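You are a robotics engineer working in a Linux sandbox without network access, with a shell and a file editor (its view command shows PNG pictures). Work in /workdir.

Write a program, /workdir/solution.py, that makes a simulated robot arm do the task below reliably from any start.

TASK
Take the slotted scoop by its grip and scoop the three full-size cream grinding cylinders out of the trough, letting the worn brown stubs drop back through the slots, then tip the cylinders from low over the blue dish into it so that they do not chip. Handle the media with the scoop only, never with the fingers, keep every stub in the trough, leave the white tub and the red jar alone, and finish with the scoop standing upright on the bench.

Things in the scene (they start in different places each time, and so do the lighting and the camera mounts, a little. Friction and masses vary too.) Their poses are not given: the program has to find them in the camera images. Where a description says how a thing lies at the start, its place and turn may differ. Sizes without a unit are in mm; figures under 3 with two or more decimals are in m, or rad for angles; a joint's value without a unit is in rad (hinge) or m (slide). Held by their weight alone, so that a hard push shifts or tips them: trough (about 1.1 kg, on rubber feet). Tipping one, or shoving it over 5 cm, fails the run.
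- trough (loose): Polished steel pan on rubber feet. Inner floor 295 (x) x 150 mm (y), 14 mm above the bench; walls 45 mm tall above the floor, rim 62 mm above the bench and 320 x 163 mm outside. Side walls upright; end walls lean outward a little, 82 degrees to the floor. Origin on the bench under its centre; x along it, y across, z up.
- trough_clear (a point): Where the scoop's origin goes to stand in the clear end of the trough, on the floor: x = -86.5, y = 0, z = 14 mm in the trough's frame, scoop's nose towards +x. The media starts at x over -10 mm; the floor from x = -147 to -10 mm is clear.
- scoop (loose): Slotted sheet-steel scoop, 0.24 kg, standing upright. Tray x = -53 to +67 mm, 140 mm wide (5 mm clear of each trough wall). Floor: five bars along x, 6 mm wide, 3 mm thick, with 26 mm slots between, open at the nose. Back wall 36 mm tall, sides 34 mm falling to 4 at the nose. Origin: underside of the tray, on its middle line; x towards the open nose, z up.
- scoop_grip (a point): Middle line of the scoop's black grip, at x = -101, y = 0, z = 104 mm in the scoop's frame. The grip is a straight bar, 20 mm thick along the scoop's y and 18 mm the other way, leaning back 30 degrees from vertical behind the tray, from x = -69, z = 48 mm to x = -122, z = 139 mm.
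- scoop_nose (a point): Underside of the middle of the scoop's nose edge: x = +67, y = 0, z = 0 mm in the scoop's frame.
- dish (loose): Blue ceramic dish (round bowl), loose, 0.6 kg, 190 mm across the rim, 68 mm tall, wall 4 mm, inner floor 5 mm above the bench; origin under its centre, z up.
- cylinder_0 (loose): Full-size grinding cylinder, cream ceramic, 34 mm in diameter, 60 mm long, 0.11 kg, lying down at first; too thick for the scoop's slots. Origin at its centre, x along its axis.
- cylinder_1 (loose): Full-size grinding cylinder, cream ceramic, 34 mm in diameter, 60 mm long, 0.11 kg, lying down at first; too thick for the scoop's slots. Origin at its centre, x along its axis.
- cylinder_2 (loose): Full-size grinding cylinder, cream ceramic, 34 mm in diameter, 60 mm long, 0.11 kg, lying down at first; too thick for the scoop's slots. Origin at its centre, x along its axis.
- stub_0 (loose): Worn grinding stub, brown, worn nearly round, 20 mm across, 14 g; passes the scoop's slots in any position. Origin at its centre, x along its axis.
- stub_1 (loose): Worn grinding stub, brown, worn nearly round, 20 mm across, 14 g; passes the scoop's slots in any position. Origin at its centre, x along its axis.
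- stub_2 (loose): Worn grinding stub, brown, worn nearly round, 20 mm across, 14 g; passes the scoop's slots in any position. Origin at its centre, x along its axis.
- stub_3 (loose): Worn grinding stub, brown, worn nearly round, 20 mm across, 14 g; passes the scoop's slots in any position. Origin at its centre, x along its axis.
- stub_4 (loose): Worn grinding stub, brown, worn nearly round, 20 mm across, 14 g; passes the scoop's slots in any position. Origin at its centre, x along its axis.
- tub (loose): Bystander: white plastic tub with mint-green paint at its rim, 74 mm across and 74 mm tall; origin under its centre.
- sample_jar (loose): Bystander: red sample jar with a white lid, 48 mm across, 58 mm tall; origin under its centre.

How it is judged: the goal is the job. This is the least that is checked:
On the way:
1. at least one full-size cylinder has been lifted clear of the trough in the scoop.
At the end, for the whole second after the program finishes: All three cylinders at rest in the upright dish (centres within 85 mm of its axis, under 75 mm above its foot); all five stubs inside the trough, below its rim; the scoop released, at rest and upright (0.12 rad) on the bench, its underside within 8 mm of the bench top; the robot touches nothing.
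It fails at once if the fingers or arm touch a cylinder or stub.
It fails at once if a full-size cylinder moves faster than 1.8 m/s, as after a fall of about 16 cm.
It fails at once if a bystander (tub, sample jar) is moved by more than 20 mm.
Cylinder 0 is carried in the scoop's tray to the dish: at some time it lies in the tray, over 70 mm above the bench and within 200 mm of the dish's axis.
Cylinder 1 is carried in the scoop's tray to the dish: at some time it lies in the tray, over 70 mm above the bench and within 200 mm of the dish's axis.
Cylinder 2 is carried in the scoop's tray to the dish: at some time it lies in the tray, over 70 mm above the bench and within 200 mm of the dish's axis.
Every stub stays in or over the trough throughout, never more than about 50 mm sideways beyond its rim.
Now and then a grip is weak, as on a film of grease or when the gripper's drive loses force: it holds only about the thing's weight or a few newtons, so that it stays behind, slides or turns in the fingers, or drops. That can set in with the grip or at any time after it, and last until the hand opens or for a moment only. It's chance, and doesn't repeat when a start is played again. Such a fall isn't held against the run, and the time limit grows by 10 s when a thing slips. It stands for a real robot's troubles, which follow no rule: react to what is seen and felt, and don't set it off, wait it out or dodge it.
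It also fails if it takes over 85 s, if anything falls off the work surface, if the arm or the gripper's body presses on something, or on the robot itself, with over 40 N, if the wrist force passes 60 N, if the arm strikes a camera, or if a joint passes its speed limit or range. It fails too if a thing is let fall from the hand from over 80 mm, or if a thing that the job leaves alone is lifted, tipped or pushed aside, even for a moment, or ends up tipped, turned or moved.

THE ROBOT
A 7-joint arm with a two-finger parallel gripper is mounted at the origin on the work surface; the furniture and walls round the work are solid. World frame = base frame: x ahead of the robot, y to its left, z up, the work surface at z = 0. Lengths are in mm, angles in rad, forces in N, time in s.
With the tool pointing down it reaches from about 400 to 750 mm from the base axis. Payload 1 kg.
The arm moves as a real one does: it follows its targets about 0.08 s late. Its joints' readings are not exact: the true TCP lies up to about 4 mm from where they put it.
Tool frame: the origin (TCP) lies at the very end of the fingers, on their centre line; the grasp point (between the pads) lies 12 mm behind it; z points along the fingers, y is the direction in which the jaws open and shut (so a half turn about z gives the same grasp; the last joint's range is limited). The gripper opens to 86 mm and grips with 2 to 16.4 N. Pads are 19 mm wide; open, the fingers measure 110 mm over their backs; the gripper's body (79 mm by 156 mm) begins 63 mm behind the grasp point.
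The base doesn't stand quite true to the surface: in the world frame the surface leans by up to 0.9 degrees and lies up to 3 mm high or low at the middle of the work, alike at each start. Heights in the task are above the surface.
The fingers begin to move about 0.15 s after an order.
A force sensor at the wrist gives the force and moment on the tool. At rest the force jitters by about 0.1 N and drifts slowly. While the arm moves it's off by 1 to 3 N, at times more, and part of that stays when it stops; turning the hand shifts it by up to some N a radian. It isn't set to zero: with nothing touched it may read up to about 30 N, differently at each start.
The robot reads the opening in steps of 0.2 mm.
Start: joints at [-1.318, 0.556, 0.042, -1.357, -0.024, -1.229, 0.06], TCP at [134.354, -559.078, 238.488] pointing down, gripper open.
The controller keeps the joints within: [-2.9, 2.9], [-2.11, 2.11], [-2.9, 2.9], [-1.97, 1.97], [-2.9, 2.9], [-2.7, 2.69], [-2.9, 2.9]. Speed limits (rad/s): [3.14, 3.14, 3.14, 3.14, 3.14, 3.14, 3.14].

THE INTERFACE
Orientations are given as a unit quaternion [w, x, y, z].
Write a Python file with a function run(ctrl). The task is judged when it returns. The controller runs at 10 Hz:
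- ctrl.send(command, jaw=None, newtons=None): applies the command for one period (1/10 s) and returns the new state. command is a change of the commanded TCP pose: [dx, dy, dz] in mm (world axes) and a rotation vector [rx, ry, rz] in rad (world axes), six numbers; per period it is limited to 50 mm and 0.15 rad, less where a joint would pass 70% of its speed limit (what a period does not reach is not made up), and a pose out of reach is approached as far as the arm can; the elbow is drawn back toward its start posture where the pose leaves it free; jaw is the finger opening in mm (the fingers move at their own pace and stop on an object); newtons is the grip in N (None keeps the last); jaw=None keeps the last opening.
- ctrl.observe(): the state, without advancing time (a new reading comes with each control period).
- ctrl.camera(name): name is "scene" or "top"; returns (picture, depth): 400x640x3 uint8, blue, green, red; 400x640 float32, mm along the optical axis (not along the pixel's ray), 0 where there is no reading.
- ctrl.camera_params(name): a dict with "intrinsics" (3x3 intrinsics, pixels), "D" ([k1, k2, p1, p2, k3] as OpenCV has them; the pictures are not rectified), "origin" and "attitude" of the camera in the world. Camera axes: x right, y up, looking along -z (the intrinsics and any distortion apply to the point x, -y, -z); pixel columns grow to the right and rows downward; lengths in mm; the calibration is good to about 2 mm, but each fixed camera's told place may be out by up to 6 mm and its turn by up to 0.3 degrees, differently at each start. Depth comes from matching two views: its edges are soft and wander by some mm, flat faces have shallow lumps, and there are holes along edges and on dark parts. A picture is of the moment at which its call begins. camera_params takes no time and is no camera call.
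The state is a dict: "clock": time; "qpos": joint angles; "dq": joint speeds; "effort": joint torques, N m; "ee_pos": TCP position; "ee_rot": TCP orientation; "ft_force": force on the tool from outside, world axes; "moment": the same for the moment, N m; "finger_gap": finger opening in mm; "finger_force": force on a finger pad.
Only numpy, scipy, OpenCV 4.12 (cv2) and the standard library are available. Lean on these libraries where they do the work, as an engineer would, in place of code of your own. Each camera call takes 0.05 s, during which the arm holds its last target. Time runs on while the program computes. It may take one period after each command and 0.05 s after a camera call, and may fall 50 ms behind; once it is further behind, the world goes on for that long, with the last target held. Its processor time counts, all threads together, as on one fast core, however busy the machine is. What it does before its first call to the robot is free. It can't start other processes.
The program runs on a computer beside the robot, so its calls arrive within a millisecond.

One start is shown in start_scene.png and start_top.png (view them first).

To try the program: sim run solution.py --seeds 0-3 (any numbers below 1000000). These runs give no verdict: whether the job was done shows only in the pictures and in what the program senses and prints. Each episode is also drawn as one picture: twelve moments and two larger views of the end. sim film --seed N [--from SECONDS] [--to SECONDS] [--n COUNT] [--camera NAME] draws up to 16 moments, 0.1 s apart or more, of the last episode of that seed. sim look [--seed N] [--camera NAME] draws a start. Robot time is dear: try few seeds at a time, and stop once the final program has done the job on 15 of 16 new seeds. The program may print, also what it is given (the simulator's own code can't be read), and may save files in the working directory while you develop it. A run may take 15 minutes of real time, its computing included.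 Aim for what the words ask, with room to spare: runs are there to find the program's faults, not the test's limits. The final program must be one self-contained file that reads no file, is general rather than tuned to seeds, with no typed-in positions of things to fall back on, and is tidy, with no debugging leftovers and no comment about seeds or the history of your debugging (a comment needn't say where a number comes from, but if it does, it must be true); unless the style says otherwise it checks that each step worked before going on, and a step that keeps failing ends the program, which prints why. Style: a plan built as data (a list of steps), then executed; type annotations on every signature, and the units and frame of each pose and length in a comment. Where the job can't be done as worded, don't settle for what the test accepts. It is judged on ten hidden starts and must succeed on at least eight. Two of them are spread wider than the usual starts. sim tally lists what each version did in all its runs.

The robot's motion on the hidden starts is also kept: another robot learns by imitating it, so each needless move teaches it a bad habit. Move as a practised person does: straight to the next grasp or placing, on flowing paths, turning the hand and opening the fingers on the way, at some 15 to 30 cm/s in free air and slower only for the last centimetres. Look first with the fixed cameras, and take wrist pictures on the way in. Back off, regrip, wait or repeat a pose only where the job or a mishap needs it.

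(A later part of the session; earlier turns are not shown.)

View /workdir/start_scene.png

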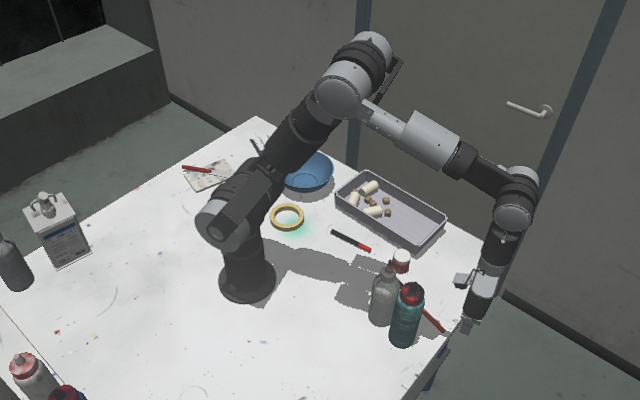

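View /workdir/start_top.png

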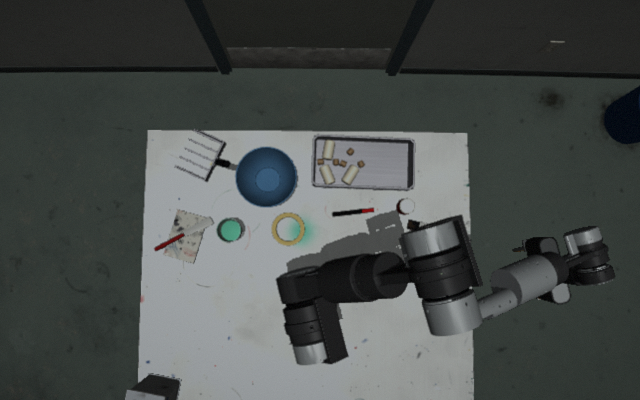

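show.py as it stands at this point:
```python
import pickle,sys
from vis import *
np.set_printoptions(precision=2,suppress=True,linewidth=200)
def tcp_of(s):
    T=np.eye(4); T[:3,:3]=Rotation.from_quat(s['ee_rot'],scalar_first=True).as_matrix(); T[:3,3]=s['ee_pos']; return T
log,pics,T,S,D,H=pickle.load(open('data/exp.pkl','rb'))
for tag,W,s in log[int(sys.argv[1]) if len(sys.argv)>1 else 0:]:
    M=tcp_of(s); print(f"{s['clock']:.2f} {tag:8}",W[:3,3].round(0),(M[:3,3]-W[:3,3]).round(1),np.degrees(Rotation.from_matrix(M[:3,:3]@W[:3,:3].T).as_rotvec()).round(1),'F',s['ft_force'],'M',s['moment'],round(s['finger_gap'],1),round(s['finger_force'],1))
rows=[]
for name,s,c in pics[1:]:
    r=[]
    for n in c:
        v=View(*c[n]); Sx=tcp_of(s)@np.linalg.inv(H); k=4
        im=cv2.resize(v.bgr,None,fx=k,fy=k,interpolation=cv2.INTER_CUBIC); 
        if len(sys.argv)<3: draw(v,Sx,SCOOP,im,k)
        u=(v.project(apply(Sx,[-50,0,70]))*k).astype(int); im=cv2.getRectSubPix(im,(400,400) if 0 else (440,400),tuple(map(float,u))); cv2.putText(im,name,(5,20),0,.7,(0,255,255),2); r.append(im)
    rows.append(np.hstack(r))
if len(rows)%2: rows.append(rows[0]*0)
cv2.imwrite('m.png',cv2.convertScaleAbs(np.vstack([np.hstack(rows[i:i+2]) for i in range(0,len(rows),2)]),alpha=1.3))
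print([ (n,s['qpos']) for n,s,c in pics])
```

```bash
cd /workdir; python3 show.py 38
```

View /workdir/m.png

View /workdir/pics/film_10_0.png

```text
4.67 approach [ 370. -356.  257.] [-4.2 -7.6  6.3] [-0.4  0.5 -4.3] F [ 2.97 -3.55 -9.16] M [-0.13 -0.03  0.01] 50.1 0.0
4.78 approach [ 376. -350.  258.] [-5.2 -8.2  5.5] [-0.5  0.7 -4.3] F [ 2.41 -3.13 -9.01] M [-0.17 -0.03 -0.  ] 50.1 0.0
4.88 approach [ 382. -345.  258.] [-5.7 -8.7  4.9] [-0.5  0.8 -4.4] F [ 3.72 -2.83 -9.52] M [-0.15 -0.06  0.  ] 50.1 0.0
4.97 approach [ 389. -339.  259.] [-6.6 -8.8  3.9] [-0.5  0.9 -4.3] F [ 4.47 -2.81 -9.12] M [-0.19 -0.1  -0.01] 50.1 0.0
5.08 approach [ 395. -331.  258.] [-8.  -9.3  2.6] [-0.5  1.2 -4. ] F [  4.47  -2.63 -11.06] M [-0.19 -0.13 -0.  ] 50.1 0.0
5.17 approach [ 402. -318.  255.] [ -7.8 -13.1   3.8] [-0.6  1.1 -3.6] F [  4.63  -3.12 -10.71] M [-0.14 -0.16  0.  ] 50.1 0.0
5.28 approach [ 408. -300.  250.] [ -6.7 -21.3   7. ] [-0.8  0.8 -3.5] F [ 5.65 -3.56 -9.47] M [-0.25 -0.2  -0.03] 50.1 0.0
5.38 approach [ 415. -279.  243.] [ -7.6 -23.2   7.9] [-0.9  1.  -2.8] F [ 4.58 -0.56 -9.12] M [-0.19 -0.14 -0.  ] 50.1 0.0
5.47 approach [ 421. -256.  235.] [ -6.2 -23.3   8.3] [-1.2  0.8 -2.2] F [ 5.34 -1.02 -8.94] M [-0.21 -0.21 -0.01] 50.1 0.0
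5.58 approach [ 428. -233.  228.] [ -5.8 -21.4   7.9] [-1.   0.8 -1.9] F [ 4.29 -0.28 -7.98] M [-0.2  -0.19 -0.01] 50.1 0.0
5.67 approach [ 434. -210.  220.] [ -5.4 -20.9   7.7] [-0.9  0.8 -1.9] F [ 6.12 -0.17 -8.5 ] M [-0.24 -0.17 -0.02] 50.1 0.0
5.78 approach [ 441. -187.  212.] [ -5.4 -20.9   7.6] [-0.9  0.7 -1.8] F [ 5.65 -1.92 -9.42] M [-0.25 -0.19 -0.02] 50.1 0.0
5.88 approach [ 447. -164.  205.] [ -4.9 -20.4   8.1] [-1.   0.6 -1.7] F [ 6.06 -1.35 -8.56] M [-0.27 -0.2  -0.02] 50.1 0.0
5.97 approach [ 454. -141.  197.] [ -3.8 -18.9   9.4] [-1.   0.4 -1.5] F [ 6.55 -0.6  -8.21] M [-0.23 -0.22 -0.03] 50.1 0.0
6.08 approach [ 460. -119.  190.] [ -4.  -18.2   9.7] [-0.9  0.3 -1.5] F [ 5.47  1.91 -9.11] M [-0.28 -0.23 -0.03] 50.1 0.0
6.17 approach [467. -96. 182.] [ -4.4 -17.7   9.9] [-0.7  0.4 -1.5] F [ 4.2   0.03 -7.29] M [-0.28 -0.23 -0.03] 50.1 0.0
6.28 approach [473. -73. 174.] [ -4.4 -17.7  10. ] [-0.8  0.3 -1.5] F [ 3.78  0.45 -9.49] M [-0.29 -0.26 -0.04] 50.1 0.0
6.38 approach [480. -51. 167.] [ -5.  -16.6   9.2] [-0.7  0.4 -1.3] F [  6.38   0.53 -10.07] M [-0.3  -0.3  -0.05] 50.1 0.0
6.47 approach [485. -33. 161.] [ -6.7 -12.7   7.2] [-0.6  0.6 -0.8] F [ 4.72  1.57 -9.81] M [-0.28 -0.3  -0.04] 50.1 0.0
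6.58 approach [488. -22. 157.] [-5.7 -7.5  5.6] [-0.4  0.6 -0.3] F [ 5.05  1.49 -9.89] M [-0.26 -0.34 -0.07] 50.1 0.0
6.67 approach [489. -17. 156.] [-4.1 -3.3  4.1] [-0.2  0.7  0.1] F [ 6.22  2.08 -9.75] M [-0.27 -0.33 -0.06] 50.1 0.0
6.78 approach [490. -15. 155.] [-2.3 -2.8  3.1] [-0.1  0.7  0. ] F [  5.67   1.48 -10.07] M [-0.3  -0.32 -0.06] 50.1 0.0
6.88 approach [490. -15. 155.] [-1.4 -3.8  2.7] [-0.1  0.7 -0.1] F [ 5.86  1.46 -9.56] M [-0.31 -0.31 -0.05] 50.1 0.0
6.97 approach [490. -15. 155.] [-1.1 -3.9  2.8] [-0.1  0.7 -0.2] F [ 5.58  1.55 -9.5 ] M [-0.31 -0.3  -0.05] 50.1 0.0
7.08 approach [490. -15. 155.] [-0.8 -4.   2.8] [-0.1  0.7 -0.2] F [ 5.51  1.51 -9.66] M [-0.31 -0.31 -0.05] 50.1 0.0
7.28 down     [490. -15. 154.] [-0.3 -4.6  3.6] [-0.1  0.6 -0.3] F [ 5.72  1.58 -9.96] M [-0.31 -0.32 -0.06] 50.1 0.0
7.38 down     [489. -13. 151.] [ 1.3 -6.5  5.3] [-0.   0.5 -0.5] F [ 5.98  1.22 -9.7 ] M [-0.33 -0.31 -0.05] 50.1 0.0
7.47 down     [488. -10. 145.] [ 3.4 -7.9  8. ] [ 0.   0.4 -0.7] F [ 6.19  1.4  -9.12] M [-0.33 -0.35 -0.08] 50.1 0.0
7.58 down     [487.  -6. 138.] [ 1.9 -7.8  8.5] [ 0.   0.5 -0.5] F [  6.36   1.67 -10.81] M [-0.33 -0.31 -0.05] 50.1 0.0
7.67 down     [486.  -1. 129.] [ 1.2 -7.6  8.7] [ 0.   0.6 -0.4] F [  4.73   1.34 -10.05] M [-0.32 -0.31 -0.05] 50.1 0.0
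7.78 down     [485.   4. 120.] [ 0.7 -7.   8.3] [ 0.1  0.7 -0.5] F [ 5.57  1.78 -9.66] M [-0.31 -0.31 -0.06] 50.1 0.0
7.88 down     [484.   9. 112.] [ 0.9 -7.3  5.9] [ 0.3  0.7 -0.4] F [ 6.5   1.94 -9.72] M [-0.38 -0.35 -0.06] 50.1 0.0
7.97 down     [483.  14. 103.] [ 1.4 -7.4  6.9] [ 0.   0.8 -0.3] F [ 4.63  1.08 -9.44] M [-0.32 -0.29 -0.03] 50.1 0.0
8.07 down     [482.  19.  95.] [ 3.  -6.9  8.3] [ 0.   1.  -0.3] F [  4.71   2.24 -10.36] M [-0.33 -0.26 -0.01] 50.1 0.0
8.18 down     [481.  22.  88.] [ 6.7 -7.4  8.7] [-0.1  0.9 -0.3] F [ 5.42  2.13 -9.61] M [-0.32 -0.35 -0.07] 50.1 0.0
8.28 down     [480.  25.  84.] [ 7.9 -6.5  7.3] [-0.1  1.  -0.2] F [ 6.36  1.66 -9.76] M [-0.3  -0.35 -0.06] 50.1 0.0
8.38 down     [480.  26.  82.] [ 8.2 -6.1  5.5] [-0.1  1.1 -0.2] F [  5.31   0.78 -10.12] M [-0.33 -0.31 -0.04] 50.1 0.0
8.47 down     [480.  26.  81.] [ 8.9 -5.8  4.7] [-0.   1.1 -0.2] F [ 5.75  1.29 -9.61] M [-0.31 -0.33 -0.06] 50.1 0.0
8.57 down     [480.  26.  81.] [ 8.9 -5.9  4.3] [-0.   1.1 -0.2] F [  5.95   1.32 -10.01] M [-0.33 -0.32 -0.06] 50.1 0.0
8.68 down     [480.  26.  81.] [ 8.9 -5.9  4.3] [-0.   1.1 -0.2] F [ 5.8   1.18 -9.98] M [-0.32 -0.33 -0.05] 50.1 0.0
8.78 down     [480.  26.  81.] [ 9.  -5.9  4.4] [-0.   1.  -0.2] F [ 6.19  1.32 -9.83] M [-0.32 -0.33 -0.06] 50.1 0.0
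8.97 close    [480.  26.  81.] [ 8.9 -5.8  4.4] [-0.   1.1 -0.2] F [ 5.76  1.11 -9.66] M [-0.32 -0.32 -0.05] 50.1 0.0
9.07 close    [480.  26.  81.] [ 8.5 -5.9  4.2] [-0.1  1.1 -0.2] F [ 5.43  0.9  -9.64] M [-0.34 -0.31 -0.05] 46.1 0.0
9.18 close    [480.  26.  81.] [ 8.5 -5.5  4.4] [-0.   1.1 -0.2] F [ 5.41  1.83 -8.83] M [-0.19 -0.27 -0.04] 30.3 0.2
9.28 close    [480.  26.  81.] [ 8.5 -4.9  4.7] [ 0.1  1.1 -0.1] F [ 5.3   1.79 -5.14] M [ 0.21 -0.13 -0.  ] 18.4 16.0
9.38 close    [480.  26.  81.] [ 8.5 -4.9  4.7] [ 0.   1.1 -0.1] F [ 5.28  1.31 -5.68] M [ 0.21 -0.07  0.02] 18.4 16.0
9.47 close    [480.  26.  81.] [ 8.6 -5.   4.7] [ 0.   1.1 -0.1] F [ 5.31  1.22 -5.9 ] M [ 0.21 -0.09  0.  ] 18.4 16.0
9.57 close    [480.  26.  81.] [ 8.5 -4.9  4.7] [ 0.   1.1 -0.1] F [ 5.31  1.16 -5.65] M [ 0.2  -0.06  0.02] 18.4 16.0
9.68 close    [480.  26.  81.] [ 8.6 -5.1  4.6] [ 0.1  1.1 -0.2] F [ 5.15  0.32 -4.47] M [ 0.23 -0.03  0.04] 18.4 16.1
9.78 close    [480.  26.  81.] [ 8.5 -4.9  4.6] [ 0.1  1.1 -0.1] F [ 5.07  0.16 -4.17] M [ 0.21 -0.02  0.06] 18.4 16.0
9.88 close    [480.  26.  81.] [ 8.6 -5.   4.6] [ 0.1  1.1 -0.2] F [ 5.17  0.3  -4.18] M [ 0.22 -0.02  0.04] 18.4 16.1
10.07 lift     [480.  26.  83.] [ 8.6 -5.   3.3] [ 0.1  1.1 -0.2] F [ 5.    0.25 -4.01] M [ 0.21 -0.01  0.05] 18.4 16.1
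10.18 lift     [480.  26.  87.] [ 8.5 -4.9 -0.7] [ 0.1  1.1 -0.2] F [ 5.82  0.75 -4.95] M [ 0.16 -0.17 -0.02] 18.4 16.0
10.28 lift     [480.  26.  95.] [ 5.2 -3.8 -6.5] [0.1 1.6 0.1] F [  4.49   1.63 -12.46] M [-0.45 -0.43 -0.09] 17.9 16.1
10.38 lift     [480.  26. 105.] [ 3.1 -4.7 -8.2] [-0.   1.7  0.3] F [  4.71   1.07 -13.72] M [-0.68 -0.37 -0.01] 17.9 16.4
10.47 lift     [480.  26. 117.] [ 6.6 -4.6 -6.4] [-0.   1.3  0.1] F [  6.96   1.77 -11.98] M [-0.72 -0.53 -0.1 ] 17.9 16.4
10.57 lift     [480.  26. 129.] [ 7.4 -5.2 -5.1] [-0.1  1.2  0.1] F [  5.72   0.79 -11.71] M [-0.75 -0.45 -0.05] 17.9 16.4
10.68 lift     [480.  26. 141.] [ 7.8 -5.8 -4.6] [-0.1  1.1 -0. ] F [  6.22   0.57 -11.07] M [-0.75 -0.44 -0.05] 17.9 16.4
10.78 lift     [480.  26. 153.] [ 8.2 -5.8 -3.6] [-0.1  1.1 -0.1] F [  4.59   0.19 -11.67] M [-0.73 -0.44 -0.05] 17.9 16.4
10.88 lift     [480.  26. 162.] [ 8.4 -5.8 -2. ] [-0.1  1.  -0.1] F [  5.25   0.59 -12.36] M [-0.73 -0.43 -0.04] 17.9 16.4
10.97 lift     [480.  26. 168.] [ 8.7 -5.8  0.4] [-0.1  1.  -0.1] F [  6.04   0.85 -11.97] M [-0.71 -0.45 -0.06] 17.9 16.4
11.07 lift     [480.  26. 171.] [ 8.6 -5.8  2.6] [-0.1  1.  -0.1] F [  5.56   1.31 -12.7 ] M [-0.72 -0.43 -0.04] 17.9 16.4
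11.18 lift     [480.  26. 171.] [ 8.5 -5.8  3.7] [-0.1  1.1 -0.1] F [  5.12   1.32 -12.65] M [-0.73 -0.43 -0.04] 17.9 16.4
11.28 lift     [480.  26. 171.] [ 8.4 -5.7  4. ] [-0.   1.1 -0.1] F [  5.25   1.24 -12.73] M [-0.74 -0.43 -0.04] 17.9 16.4
11.38 lift     [480.  26. 171.] [ 8.4 -5.7  4. ] [-0.   1.1 -0.1] F [  5.34   1.11 -12.84] M [-0.75 -0.43 -0.05] 17.9 16.4
11.47 lift     [480.  26. 171.] [ 8.5 -5.8  4.1] [-0.   1.1 -0.1] F [  5.49   1.24 -13.07] M [-0.75 -0.44 -0.05] 17.9 16.4
11.57 lift     [480.  26. 171.] [ 8.6 -5.7  4.1] [-0.   1.1 -0.1] F [  5.48   1.32 -12.8 ] M [-0.74 -0.44 -0.04] 17.9 16.4
11.68 lift     [480.  26. 171.] [ 8.6 -5.7  4.1] [-0.   1.1 -0.1] F [  5.44   1.15 -12.78] M [-0.74 -0.43 -0.05] 17.9 16.4
11.88 carry    [479.  24. 172.] [ 8.9 -3.6  4.3] [ 0.   1.1 -0. ] F [  5.46   1.36 -13.09] M [-0.71 -0.46 -0.06] 17.9 16.4
11.97 carry    [479.  17. 172.] [9.4 0.6 5.1] [0.2 1.1 0.2] F [  6.25   1.57 -12.91] M [-0.66 -0.47 -0.07] 17.9 16.4
12.07 carry    [477.   4. 172.] [10.4  5.1  5.8] [0.1 1.  0.4] F [  6.33   2.84 -13.  ] M [-0.64 -0.43 -0.06] 17.9 16.4
12.18 carry    [475. -14. 173.] [12.2  6.5  6.4] [0.  0.8 0.4] F [  6.82   1.67 -13.2 ] M [-0.67 -0.48 -0.09] 17.9 16.4
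12.28 carry    [472. -34. 174.] [11.7  6.7  5.9] [0.  1.  0.4] F [  5.26   2.87 -12.64] M [-0.74 -0.37 -0.02] 17.9 16.4
12.38 carry    [469. -54. 174.] [10.8  6.5  5.3] [0.  1.  0.4] F [  5.62   1.24 -13.45] M [-0.74 -0.42 -0.06] 17.9 16.4
12.47 carry    [467. -74. 175.] [9.2 6.6 4.5] [0.  1.2 0.5] F [  4.14   2.07 -11.68] M [-0.74 -0.33 -0.  ] 17.9 16.4
12.57 carry    [464. -94. 176.] [9.8 6.5 4.8] [0.1 1.1 0.4] F [  6.01   2.71 -12.63] M [-0.71 -0.39 -0.05] 17.9 16.4
12.68 carry    [ 462. -114.  176.] [9.4 6.4 4.7] [0.1 1.2 0.4] F [  4.86   0.28 -12.79] M [-0.71 -0.32 -0.03] 17.9 16.4
12.78 carry    [ 459. -133.  177.] [9.5 6.4 4.7] [0.1 1.2 0.4] F [  5.78   1.2  -13.42] M [-0.71 -0.34 -0.04] 17.9 16.4
12.88 carry    [ 456. -153.  178.] [9.4 6.3 4.7] [0.1 1.2 0.4] F [  4.9    0.97 -12.28] M [-0.72 -0.3  -0.03] 17.9 16.4
12.97 carry    [ 454. -173.  178.] [9.8 6.5 4.4] [0.2 1.1 0.4] F [  7.01  -0.33 -11.38] M [-0.7  -0.33 -0.04] 17.9 16.4
13.07 carry    [ 451. -192.  179.] [9.9 6.6 4.1] [0.3 1.1 0.4] F [  6.88   1.03 -12.22] M [-0.7  -0.28 -0.03] 17.9 16.4
13.18 carry    [ 449. -212.  180.] [10.   6.8  3.9] [0.4 1.1 0.4] F [  5.83   0.78 -11.29] M [-0.69 -0.27 -0.04] 17.9 16.4
13.28 carry    [ 446. -231.  180.] [10.   6.7  3.9] [0.4 1.1 0.4] F [  4.8    1.42 -13.87] M [-0.7  -0.26 -0.04] 17.9 16.4
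13.38 carry    [ 444. -250.  181.] [10.   6.6  3.8] [0.5 1.1 0.4] F [  5.52   1.68 -13.19] M [-0.67 -0.24 -0.03] 17.9 16.4
13.47 carry    [ 442. -270.  182.] [9.9 6.6 3.8] [0.5 1.1 0.4] F [  4.45   1.2  -11.3 ] M [-0.68 -0.23 -0.02] 17.9 16.4
13.57 carry    [ 439. -289.  182.] [9.9 6.5 3.7] [0.6 1.1 0.3] F [  5.58   0.21 -13.04] M [-0.67 -0.22 -0.02] 17.9 16.4
13.68 carry    [ 437. -308.  183.] [9.8 6.3 3.7] [0.6 1.  0.3] F [  6.11   0.34 -11.71] M [-0.67 -0.19 -0.02] 17.9 16.4
13.78 carry    [ 435. -326.  184.] [9.6 4.8 3.5] [0.6 1.  0.2] F [  5.21  -0.72 -10.66] M [-0.67 -0.2  -0.04] 17.9 16.4
13.88 carry    [ 433. -339.  184.] [9.  1.7 3.3] [ 0.6  1.  -0.1] F [  4.44  -0.   -12.94] M [-0.7  -0.2  -0.04] 17.9 16.4
13.97 carry    [ 432. -347.  184.] [ 8.4 -2.7  3.2] [ 0.6  1.  -0.4] F [  4.13  -0.7  -10.28] M [-0.76 -0.2  -0.06] 17.9 16.4
14.07 carry    [ 432. -350.  184.] [ 8.2 -4.9  3.5] [ 0.5  1.  -0.4] F [  5.38  -0.15 -11.93] M [-0.72 -0.17 -0.04] 17.9 16.4
14.18 carry    [ 432. -350.  184.] [ 8.7 -5.3  4.1] [ 0.4  1.  -0.3] F [  5.42   0.31 -12.19] M [-0.64 -0.19 -0.04] 17.9 16.4
14.28 carry    [ 432. -350.  184.] [ 8.3 -5.8  4.3] [ 0.4  1.  -0.3] F [  5.18  -0.21 -12.25] M [-0.65 -0.15 -0.02] 17.9 16.4
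14.38 carry    [ 432. -350.  184.] [ 8.3 -5.8  4.2] [ 0.4  1.  -0.3] F [  5.3   -0.26 -12.18] M [-0.65 -0.16 -0.02] 17.9 16.4
14.47 carry    [ 432. -350.  184.] [ 8.5 -5.6  4.2] [ 0.4  1.  -0.3] F [  5.55  -0.13 -12.23] M [-0.65 -0.19 -0.03] 17.9 16.4
14.57 carry    [ 432. -350.  184.] [ 8.3 -5.9  4.2] [ 0.4  1.  -0.3] F [  5.19  -0.37 -12.25] M [-0.66 -0.16 -0.03] 17.9 16.4
14.68 carry    [ 432. -350.  184.] [ 8.4 -5.6  4.2] [ 0.4  1.  -0.3] F [  5.42   0.05 -12.6 ] M [-0.64 -0.17 -0.02] 17.9 16.4
14.88 insert   [ 432. -350.  184.] [ 8.4 -6.1  4.8] [ 0.3  1.  -0.3] F [  5.47  -0.5  -12.72] M [-0.67 -0.17 -0.03] 17.9 16.4
14.97 insert   [ 432. -350.  182.] [ 8.6 -6.2  6.6] [ 0.3  1.  -0.3] F [  5.23   0.23 -12.14] M [-0.61 -0.16 -0.02] 17.9 16.4
15.07 insert   [ 432. -350.  178.] [ 9.3 -7.   8.9] [ 0.3  0.9 -0.4] F [  4.7    0.09 -11.51] M [-0.63 -0.11  0.  ] 17.9 16.4
15.18 insert   [ 432. -350.  172.] [10.5 -6.6 10.8] [ 0.3  0.6 -0.4] F [  5.36   0.19 -11.4 ] M [-0.64 -0.17 -0.03] 17.9 16.4
15.28 insert   [ 432. -350.  166.] [10.2 -5.4 10.2] [ 0.4  0.7 -0.2] F [  5.83   0.28 -12.63] M [-0.61 -0.19 -0.04] 17.9 16.4
15.38 insert   [ 432. -350.  160.] [ 8.9 -6.1  9. ] [ 0.4  0.9 -0.3] F [  5.66  -1.42 -11.15] M [-0.64 -0.11  0.06] 17.9 16.4
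15.47 insert   [ 432. -350.  154.] [ 8.7 -5.8  8.5] [ 0.3  1.  -0.2] F [  4.75  -0.4  -11.99] M [-0.64 -0.03  0.09] 17.9 16.4
15.57 insert   [ 432. -350.  148.] [ 8.8 -5.4  8.4] [ 0.4  1.  -0.2] F [  5.02  -0.79 -11.82] M [-0.59 -0.08  0.07] 17.9 16.4
15.68 insert   [ 432. -350.  142.] [ 8.5 -6.   8.2] [ 0.3  1.  -0.3] F [  5.99  -0.18 -12.5 ] M [-0.62 -0.06  0.07] 17.9 16.4
15.78 insert   [ 432. -350.  137.] [ 8.6 -5.7  7.9] [ 0.4  1.  -0.3] F [  5.33   0.59 -12.43] M [-0.6  -0.06  0.06] 17.9 16.4
15.88 insert   [ 432. -350.  132.] [ 8.4 -5.9  7.3] [ 0.4  1.  -0.3] F [  5.39   0.21 -12.57] M [-0.61 -0.08  0.06] 17.9 16.4
15.97 insert   [ 432. -350.  128.] [ 8.3 -6.1  6.4] [ 0.4  1.  -0.3] F [  5.18   0.43 -12.69] M [-0.62 -0.08  0.05] 17.9 16.4
16.07 insert   [ 432. -350.  126.] [ 8.4 -5.9  5.9] [ 0.4  1.  -0.3] F [  5.48  -0.03 -12.09] M [-0.61 -0.08  0.06] 17.9 16.4
16.18 insert   [ 432. -350.  124.] [ 8.3 -6.1  5.6] [ 0.3  1.  -0.3] F [  4.99  -0.05 -12.27] M [-0.61 -0.08  0.06] 17.9 16.4
16.27 insert   [ 432. -350.  122.] [ 8.3 -6.2  5.6] [ 0.3  1.  -0.3] F [  5.2   -0.29 -12.16] M [-0.61 -0.07  0.06] 17.9 16.4
16.38 insert   [ 432. -350.  120.] [ 8.3 -6.1  5.6] [ 0.3  1.  -0.3] F [  4.51  -0.48 -12.16] M [-0.62 -0.07  0.06] 17.9 16.4
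16.48 insert   [ 432. -350.  118.] [ 8.4 -6.1  6. ] [ 0.4  1.  -0.4] F [  5.12  -0.42 -10.34] M [-0.33 -0.07  0.07] 17.9 16.4
16.57 insert   [ 432. -350.  118.] [ 8.8 -5.7  5. ] [ 0.5  0.9 -0.3] F [ 4.85 -0.78 -9.02] M [-0.05 -0.07  0.09] 17.9 16.5
16.68 insert   [ 432. -350.  118.] [ 8.9 -5.5  5. ] [ 0.4  0.9 -0.3] F [ 4.59 -0.45 -8.37] M [ 0.   -0.03  0.11] 17.9 16.5
16.77 insert   [ 432. -350.  118.] [ 9.  -5.6  4.8] [ 0.4  0.9 -0.3] F [ 4.65 -0.7  -8.25] M [ 0.06 -0.07  0.09] 17.9 16.5
16.98 push     [ 432. -349.  118.] [ 8.9 -6.1  4.6] [ 0.4  0.9 -0.3] F [ 4.64 -1.22 -7.74] M [ 0.09 -0.1   0.09] 17.9 16.5
17.07 push     [ 432. -348.  118.] [ 8.8 -6.9  4.4] [ 0.4  0.9 -0.3] F [ 5.3  -1.34 -7.06] M [ 0.11 -0.16  0.07] 17.9 16.6
17.18 push     [ 432. -344.  118.] [ 8.5 -8.4  3.7] [ 0.3  1.  -0.4] F [ 4.85 -1.32 -7.02] M [ 0.15 -0.17  0.05] 17.9 16.6
17.27 push     [ 433. -340.  118.] [ 8.3 -9.6  2.5] [ 0.3  1.  -0.4] F [ 5.74 -1.91 -7.04] M [ 0.17 -0.24 -0.01] 18.1 16.8
17.38 push     [ 433. -335.  118.] [ 7.7 -9.4  1.3] [ 0.5  1.2 -0.5] F [ 5.24 -1.71 -8.04] M [ 0.2  -0.28 -0.06] 18.1 16.8
17.48 push     [ 434. -330.  118.] [ 7.4 -8.7  0.7] [ 0.6  1.2 -0.4] F [ 5.96 -0.73 -8.26] M [ 0.23 -0.26 -0.02] 18.1 16.9
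17.57 push     [ 435. -325.  118.] [ 7.7 -8.7  1.8] [ 0.5  1.1 -0.3] F [ 4.94 -0.28 -8.69] M [ 0.13 -0.23 -0.01] 18.1 16.7
17.68 push     [ 435. -320.  118.] [ 7.9 -8.7  2.6] [ 0.4  1.1 -0.3] F [ 4.51 -0.12 -8.35] M [ 0.05 -0.22 -0.02] 17.9 16.6
17.77 push     [ 436. -315.  118.] [ 7.8 -9.   3.2] [ 0.3  1.1 -0.3] F [ 4.86 -0.6  -8.9 ] M [-0.02 -0.22  0.  ] 17.9 16.5
17.88 push     [ 436. -310.  118.] [ 8.  -8.9  3.5] [ 0.3  1.1 -0.3] F [ 5.73 -0.35 -9.51] M [-0.07 -0.21 -0.02] 17.9 16.5
17.98 push     [ 437. -305.  118.] [ 8.  -8.9  3.7] [ 0.3  1.1 -0.3] F [ 4.83 -0.36 -8.44] M [-0.13 -0.2  -0.01] 17.9 16.4
18.07 push     [ 438. -300.  118.] [ 7.9 -9.   3.8] [ 0.3  1.1 -0.3] F [ 5.25  0.07 -9.11] M [-0.15 -0.2  -0.  ] 17.9 16.4
18.18 push     [ 438. -295.  118.] [ 8.  -9.1  3.9] [ 0.3  1.  -0.3] F [  5.06  -1.47 -10.11] M [-0.22 -0.2  -0.01] 17.9 16.4
18.27 push     [ 439. -290.  118.] [ 8.1 -9.1  4. ] [ 0.3  1.  -0.3] F [ 5.56 -1.23 -9.4 ] M [-0.25 -0.21 -0.02] 17.9 16.4
18.38 push     [ 439. -285.  118.] [ 8.1 -9.3  4.1] [ 0.3  1.  -0.3] F [ 5.82 -0.85 -8.4 ] M [-0.29 -0.18 -0.02] 17.9 16.4
18.48 push     [ 440. -280.  118.] [ 8.1 -9.1  4.1] [ 0.3  1.  -0.3] F [  5.64  -1.04 -10.12] M [-0.3  -0.2  -0.02] 17.9 16.4
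18.57 push     [ 441. -275.  118.] [ 8.1 -8.9  4. ] [ 0.3  1.  -0.3] F [ 4.89 -0.73 -9.42] M [-0.33 -0.19 -0.02] 17.9 16.4
18.68 push     [ 441. -271.  118.] [ 8.2 -8.9  4.1] [ 0.3  1.  -0.2] F [  5.58  -0.94 -10.22] M [-0.37 -0.16 -0.01] 17.9 16.4
18.77 push     [ 442. -266.  118.] [ 8.5 -8.6  4.8] [ 0.3  0.9 -0.2] F [  5.65  -0.79 -10.66] M [-0.59 -0.11  0.01] 17.9 16.3
18.88 push     [ 442. -261.  118.] [ 9.2 -8.1  5.7] [ 0.2  0.7 -0. ] F [  5.6    0.24 -12.49] M [-0.83 -0.08  0.04] 17.9 16.4
18.98 push     [ 443. -256.  118.] [ 8.9 -7.9  5.2] [ 0.3  0.8 -0.1] F [  4.85  -0.52 -13.02] M [-0.72 -0.09  0.  ] 17.9 16.4
19.07 push     [ 443. -251.  118.] [ 8.7 -8.5  5. ] [ 0.3  0.9 -0.2] F [  4.57  -1.07 -12.6 ] M [-0.7  -0.09  0.02] 17.9 16.4
19.18 push     [ 444. -246.  118.] [ 8.6 -8.8  4.8] [ 0.3  0.9 -0.2] F [  4.57  -0.56 -11.19] M [-0.66 -0.08  0.02] 17.9 16.4
19.27 push     [ 445. -241.  118.] [ 8.5 -8.8  4.7] [ 0.3  0.9 -0.2] F [  4.42  -1.02 -11.72] M [-0.64 -0.1   0.02] 17.9 16.4
19.38 push     [ 445. -236.  118.] [ 8.4 -8.9  4.6] [ 0.3  1.  -0.2] F [  4.67  -1.52 -12.21] M [-0.64 -0.09  0.03] 17.9 16.4
19.48 push     [ 446. -231.  118.] [ 8.3 -8.9  4.5] [ 0.3  1.  -0.3] F [  4.67  -1.29 -11.38] M [-0.63 -0.1   0.02] 17.9 16.4
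19.57 push     [ 446. -226.  118.] [ 8.3 -8.8  4.4] [ 0.3  1.  -0.2] F [  5.6   -1.24 -10.99] M [-0.62 -0.12  0.03] 17.9 16.4
19.68 push     [ 447. -221.  118.] [ 8.3 -8.7  4.3] [ 0.3  1.  -0.2] F [  4.76  -0.73 -11.73] M [-0.63 -0.09  0.03] 17.9 16.4
19.77 push     [ 448. -216.  118.] [ 8.3 -9.   4.3] [ 0.3  1.  -0.3] F [  5.15  -1.41 -10.97] M [-0.66 -0.08  0.04] 17.9 16.4
19.88 push     [ 448. -211.  118.] [ 8.2 -9.3  4.3] [ 0.3  1.  -0.3] F [  4.12  -2.55 -11.48] M [-0.71 -0.06  0.08] 17.9 16.4
19.98 push     [ 449. -206.  118.] [ 8.  -9.1  4.2] [ 0.3  1.  -0.3] F [  4.85  -2.14 -10.99] M [-0.69 -0.06  0.08] 17.9 16.4
20.07 push     [ 449. -201.  118.] [ 8.2 -8.9  4.2] [ 0.3  1.  -0.3] F [  5.45  -1.7  -11.24] M [-0.74 -0.08  0.1 ] 17.9 16.4
20.18 push     [ 450. -196.  118.] [ 8.1 -9.4  4.2] [ 0.3  1.  -0.3] F [  4.62  -2.82 -10.24] M [-0.78 -0.03  0.11] 17.9 16.4
20.27 push     [ 451. -191.  118.] [ 8.2 -9.3  4.2] [ 0.3  1.  -0.3] F [  5.19  -3.37 -10.89] M [-0.87 -0.03  0.12] 17.9 16.4
20.38 push     [ 451. -186.  118.] [ 8.1 -9.1  4.1] [ 0.3  1.  -0.3] F [  5.18  -2.94 -10.94] M [-0.9  -0.03  0.12] 17.9 16.4
20.48 push     [ 452. -182.  118.] [  8.8 -10.    4.5] [ 0.1  0.9 -0.2] F [ 4.96 -5.59 -8.29] M [-1.24 -0.01  0.24] 17.9 16.4
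20.57 push     [ 452. -180.  118.] [  9.1 -11.7   5. ] [-0.2  0.8 -0.3] F [ 4.48 -8.6  -5.81] M [-1.53  0.1   0.3 ] 17.9 16.4
20.68 push     [ 452. -180.  118.] [  9.6 -11.    5.7] [-0.4  0.8 -0.3] F [ 4.38 -9.12 -5.35] M [-1.65  0.16  0.31] 17.9 16.4
20.77 push     [ 452. -180.  118.] [  9.5 -11.2   5.3] [-0.3  0.8 -0.4] F [ 4.16 -8.9  -5.73] M [-1.52  0.04  0.28] 17.9 16.5
20.88 push     [ 452. -180.  118.] [  9.8 -11.    5.5] [-0.3  0.8 -0.4] F [ 4.09 -9.78 -4.57] M [-1.66  0.17  0.31] 17.9 16.4
21.07 raise    [ 452. -180.  118.] [  9.7 -10.8   5.7] [-0.4  0.8 -0.4] F [ 4.23 -9.57 -4.89] M [-1.63  0.15  0.3 ] 17.9 16.4
21.18 raise    [ 452. -181.  117.] [  9.7 -10.3   6.3] [-0.7  0.8 -0.3] F [ 4.29 -9.48 -5.19] M [-1.61  0.09  0.24] 17.9 16.4
21.27 raise    [ 452. -182.  116.] [10.2 -8.9  7.5] [-1.2  0.8 -0.1] F [  4.32 -10.2   -3.63] M [-1.77  0.18  0.19] 17.9 16.4
21.38 raise    [ 452. -183.  114.] [10.1 -6.2  7.3] [-1.2  0.8 -0.1] F [ 5.09 -7.51 -6.39] M [-1.5  -0.06  0.05] 17.9 16.4
21.48 raise    [ 451. -185.  112.] [10.1 -5.4  7.3] [-1.2  0.9 -0. ] F [ 5.24 -7.53 -7.07] M [-1.5  -0.06  0.02] 17.9 16.4
21.57 raise    [ 451. -187.  109.] [10.  -5.4  7.1] [-1.2  0.9 -0. ] F [ 5.27 -6.29 -8.13] M [-1.52 -0.09  0.01] 17.9 16.4
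21.68 raise    [ 451. -188.  107.] [10.1 -5.3  7. ] [-1.2  0.9 -0. ] F [ 5.34 -6.39 -8.44] M [-1.54 -0.09 -0.  ] 17.9 16.4
21.77 raise    [ 451. -190.  105.] [10.  -5.2  6.6] [-1.2  0.9 -0. ] F [ 5.99 -5.41 -8.44] M [-1.51 -0.12 -0.01] 17.9 16.4
21.88 raise    [ 451. -192.  103.] [ 9.7 -5.4  5.9] [-1.2  1.  -0. ] F [ 5.85 -6.39 -8.34] M [-1.48 -0.15 -0.03] 17.9 16.4
21.98 raise    [ 450. -193.  102.] [ 9.2 -5.7  4.6] [-1.2  1.2 -0.1] F [ 5.47 -5.29 -8.96] M [-1.43 -0.22 -0.08] 17.9 16.4
22.07 raise    [ 450. -194.  101.] [ 9.2 -5.1  4.8] [-1.1  1.2 -0.1] F [ 5.63 -4.88 -4.75] M [-1.12 -0.17 -0.02] 17.9 16.6
22.18 raise    [ 450. -196.  100.] [ 9.4 -4.9  5. ] [-1.   1.2 -0. ] F [ 5.43 -4.84 -5.23] M [-1.17 -0.14  0.  ] 17.9 16.7
22.27 raise    [ 450. -197.   99.] [ 9.3 -5.5  4.8] [-0.8  1.1 -0.1] F [ 4.82 -4.79 -3.88] M [-1.04 -0.13  0.04] 17.9 16.7
22.38 raise    [ 450. -198.   98.] [ 9.4 -5.4  4.9] [-0.8  1.1 -0.1] F [ 4.88 -3.98 -3.49] M [-1.06 -0.08  0.05] 18.1 16.7
22.48 raise    [ 450. -199.   98.] [ 9.4 -5.6  4.8] [-0.8  1.1 -0.1] F [ 4.74 -5.12 -4.14] M [-1.08 -0.1   0.04] 18.1 16.7
22.57 raise    [ 450. -200.   97.] [ 9.4 -5.7  4.9] [-0.8  1.2 -0.1] F [ 4.47 -4.96 -3.21] M [-1.04 -0.09  0.04] 18.1 16.7
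22.68 raise    [ 449. -201.   96.] [ 9.4 -5.8  4.8] [-0.8  1.2 -0.1] F [ 4.72 -5.69 -4.22] M [-1.14 -0.09  0.04] 18.1 16.8
22.77 raise    [ 449. -202.   95.] [ 9.4 -6.   4.8] [-0.7  1.2 -0.1] F [ 4.9  -5.7  -4.97] M [-1.19 -0.1   0.02] 18.1 16.7
22.88 raise    [ 449. -202.   94.] [ 9.4 -6.   4.9] [-0.7  1.2 -0.1] F [ 5.39 -4.85 -4.78] M [-1.25 -0.09  0.02] 18.1 16.9
22.98 raise    [ 449. -203.   93.] [ 9.3 -6.2  4.8] [-0.7  1.2 -0.1] F [ 4.07 -6.37 -5.48] M [-1.38 -0.11  0.  ] 18.1 16.9
23.07 raise    [ 449. -204.   92.] [ 9.3 -6.3  4.8] [-0.7  1.2 -0.1] F [ 4.4  -6.86 -4.7 ] M [-1.42 -0.09 -0.  ] 18.2 17.0
23.18 raise    [ 449. -204.   91.] [ 9.2 -6.4  4.8] [-0.6  1.3 -0.1] F [ 3.95 -6.21 -6.22] M [-1.45 -0.08 -0.01] 18.2 16.9
23.27 raise    [ 449. -205.   90.] [ 9.2 -6.5  4.3] [-0.6  1.3 -0.1] F [ 4.56 -6.44 -6.22] M [-1.5  -0.08 -0.01] 18.2 17.0
23.38 raise    [ 449. -206.   91.] [ 9.  -6.5  2.5] [-0.5  1.3 -0.1] F [ 5.39 -5.23 -8.17] M [-1.65 -0.13 -0.07] 18.2 17.1
23.48 raise    [ 449. -206.   95.] [ 8.8 -6.  -1.2] [-0.4  1.3  0.1] F [  6.26  -2.51 -12.67] M [-1.86 -0.2  -0.15] 18.2 17.1
23.57 raise    [ 449. -208.  101.] [ 7.1 -3.4 -3.6] [-0.1  1.5  0.4] F [  6.39   0.67 -16.75] M [-2.05 -0.05 -0.07] 19.3 17.7
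23.68 raise    [ 448. -209.  108.] [ 7.9 -1.8 -4.6] [0.4 1.2 0.6] F [  3.86   0.97 -16.98] M [-2.31 -0.08 -0.09] 21.0 19.2
23.77 raise    [ 448. -210.  116.] [ 7.8 -2.6 -4.2] [0.6 1.2 0.4] F [  5.27   1.43 -15.24] M [-2.13 -0.01 -0.08] 21.0 18.4
23.88 raise    [ 448. -211.  124.] [ 8.8 -3.3 -2.1] [0.5 1.  0.3] F [  5.6    0.47 -15.41] M [-1.99 -0.04 -0.09] 21.0 18.0
23.98 raise    [ 448. -213.  132.] [ 8.5 -3.9 -2. ] [0.4 1.  0.3] F [  6.1   -0.49 -16.48] M [-2.13 -0.02 -0.07] 21.0 18.4
24.07 raise    [ 448. -214.  140.] [ 8.5 -4.5 -1.5] [0.4 1.  0.2] F [  5.12   1.48 -17.66] M [-2.08 -0.03 -0.09] 21.0 18.2
24.18 raise    [ 448. -215.  147.] [ 8.6 -4.6 -0.9] [0.3 1.  0.2] F [  5.6    0.26 -15.72] M [-2.08 -0.04 -0.11] 21.0 18.2
24.27 raise    [ 448. -216.  154.] [ 8.7 -4.8  0.1] [0.3 1.  0.2] F [  6.03   0.29 -15.25] M [-2.05 -0.05 -0.12] 21.0 18.1
24.38 raise    [ 447. -217.  158.] [ 8.7 -5.2  1.6] [0.3 1.  0.2] F [  5.36   0.82 -15.42] M [-2.03 -0.04 -0.12] 21.0 18.1
24.48 raise    [ 447. -217.  160.] [ 8.6 -5.4  3. ] [0.3 1.  0.2] F [  4.87   0.31 -15.67] M [-2.04 -0.03 -0.09] 21.0 18.1
24.57 raise    [ 447. -217.  160.] [ 8.5 -5.5  3.8] [0.3 1.  0.2] F [  5.52   0.91 -15.82] M [-2.04 -0.03 -0.09] 21.0 18.2
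24.68 raise    [ 447. -217.  160.] [ 8.5 -5.6  4. ] [0.3 1.  0.2] F [  5.35   0.96 -15.88] M [-2.07 -0.02 -0.08] 21.0 18.2
24.77 raise    [ 447. -217.  160.] [ 8.5 -5.6  4. ] [0.3 1.  0.2] F [  5.12   0.97 -15.93] M [-2.06 -0.03 -0.1 ] 21.0 18.2
24.88 raise    [ 447. -217.  160.] [ 8.6 -5.6  4.1] [0.3 1.  0.2] F [  5.26   0.99 -15.98] M [-2.06 -0.03 -0.11] 21.0 18.2
24.98 raise    [ 447. -217.  160.] [ 8.6 -5.6  4.1] [0.3 1.  0.2] F [  5.36   0.82 -16.01] M [-2.07 -0.03 -0.1 ] 21.0 18.2
25.07 raise    [ 447. -217.  160.] [ 8.6 -5.6  4.1] [0.3 1.  0.2] F [  5.3    0.84 -16.03] M [-2.06 -0.03 -0.09] 21.0 18.2
25.18 raise    [ 447. -217.  160.] [ 8.5 -5.6  4.1] [0.3 1.  0.2] F [  5.2    0.81 -16.05] M [-2.07 -0.03 -0.09] 21.0 18.2
25.27 raise    [ 447. -217.  160.] [ 8.5 -5.6  4. ] [0.3 1.  0.2] F [  5.21   0.84 -16.  ] M [-2.07 -0.03 -0.09] 21.0 18.2
25.38 raise    [ 447. -217.  160.] [ 8.6 -5.6  4.1] [0.3 1.  0.2] F [  5.27   0.86 -16.03] M [-2.07 -0.03 -0.1 ] 21.0 18.2
25.48 raise    [ 447. -217.  160.] [ 8.6 -5.6  4.1] [0.3 1.  0.2] F [  5.39   0.94 -16.12] M [-2.06 -0.03 -0.11] 21.0 18.2
25.57 raise    [ 447. -217.  160.] [ 8.6 -5.6  4.1] [0.3 1.  0.2] F [  5.34   0.85 -16.04] M [-2.06 -0.03 -0.1 ] 21.0 18.2
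[('start', array([-1.32,  0.56,  0.04, -1.37, -0.02, -1.23,  0.06])), ('pre', array([-1.22,  0.91,  1.63, -1.9 , -0.41, -1.24, -2.85])), ('open', array([-1.07,  0.91,  1.39, -1.97, -0.43, -1.02, -2.9 ])), ('closed', array([-1.07,  0.91,  1.4 , -1.97, -0.43, -1.02, -2.9 ])), ('lifted', array([-1.15,  0.79,  1.55, -1.9 , -0.28, -1.17, -2.9 ])), ('over', array([-1.64,  1.14,  1.82, -1.56, -0.71, -1.74, -2.9 ])), ('in', array([-1.64,  1.23,  1.77, -1.63, -0.81, -1.67, -2.9 ])), ('end', array([-1.51,  0.9 ,  1.57, -1.96, -0.56, -1.18, -2.76])), ('raised', array([-1.64,  1.27,  1.78, -1.7 , -0.43, -1.52, -2.85]))]
```

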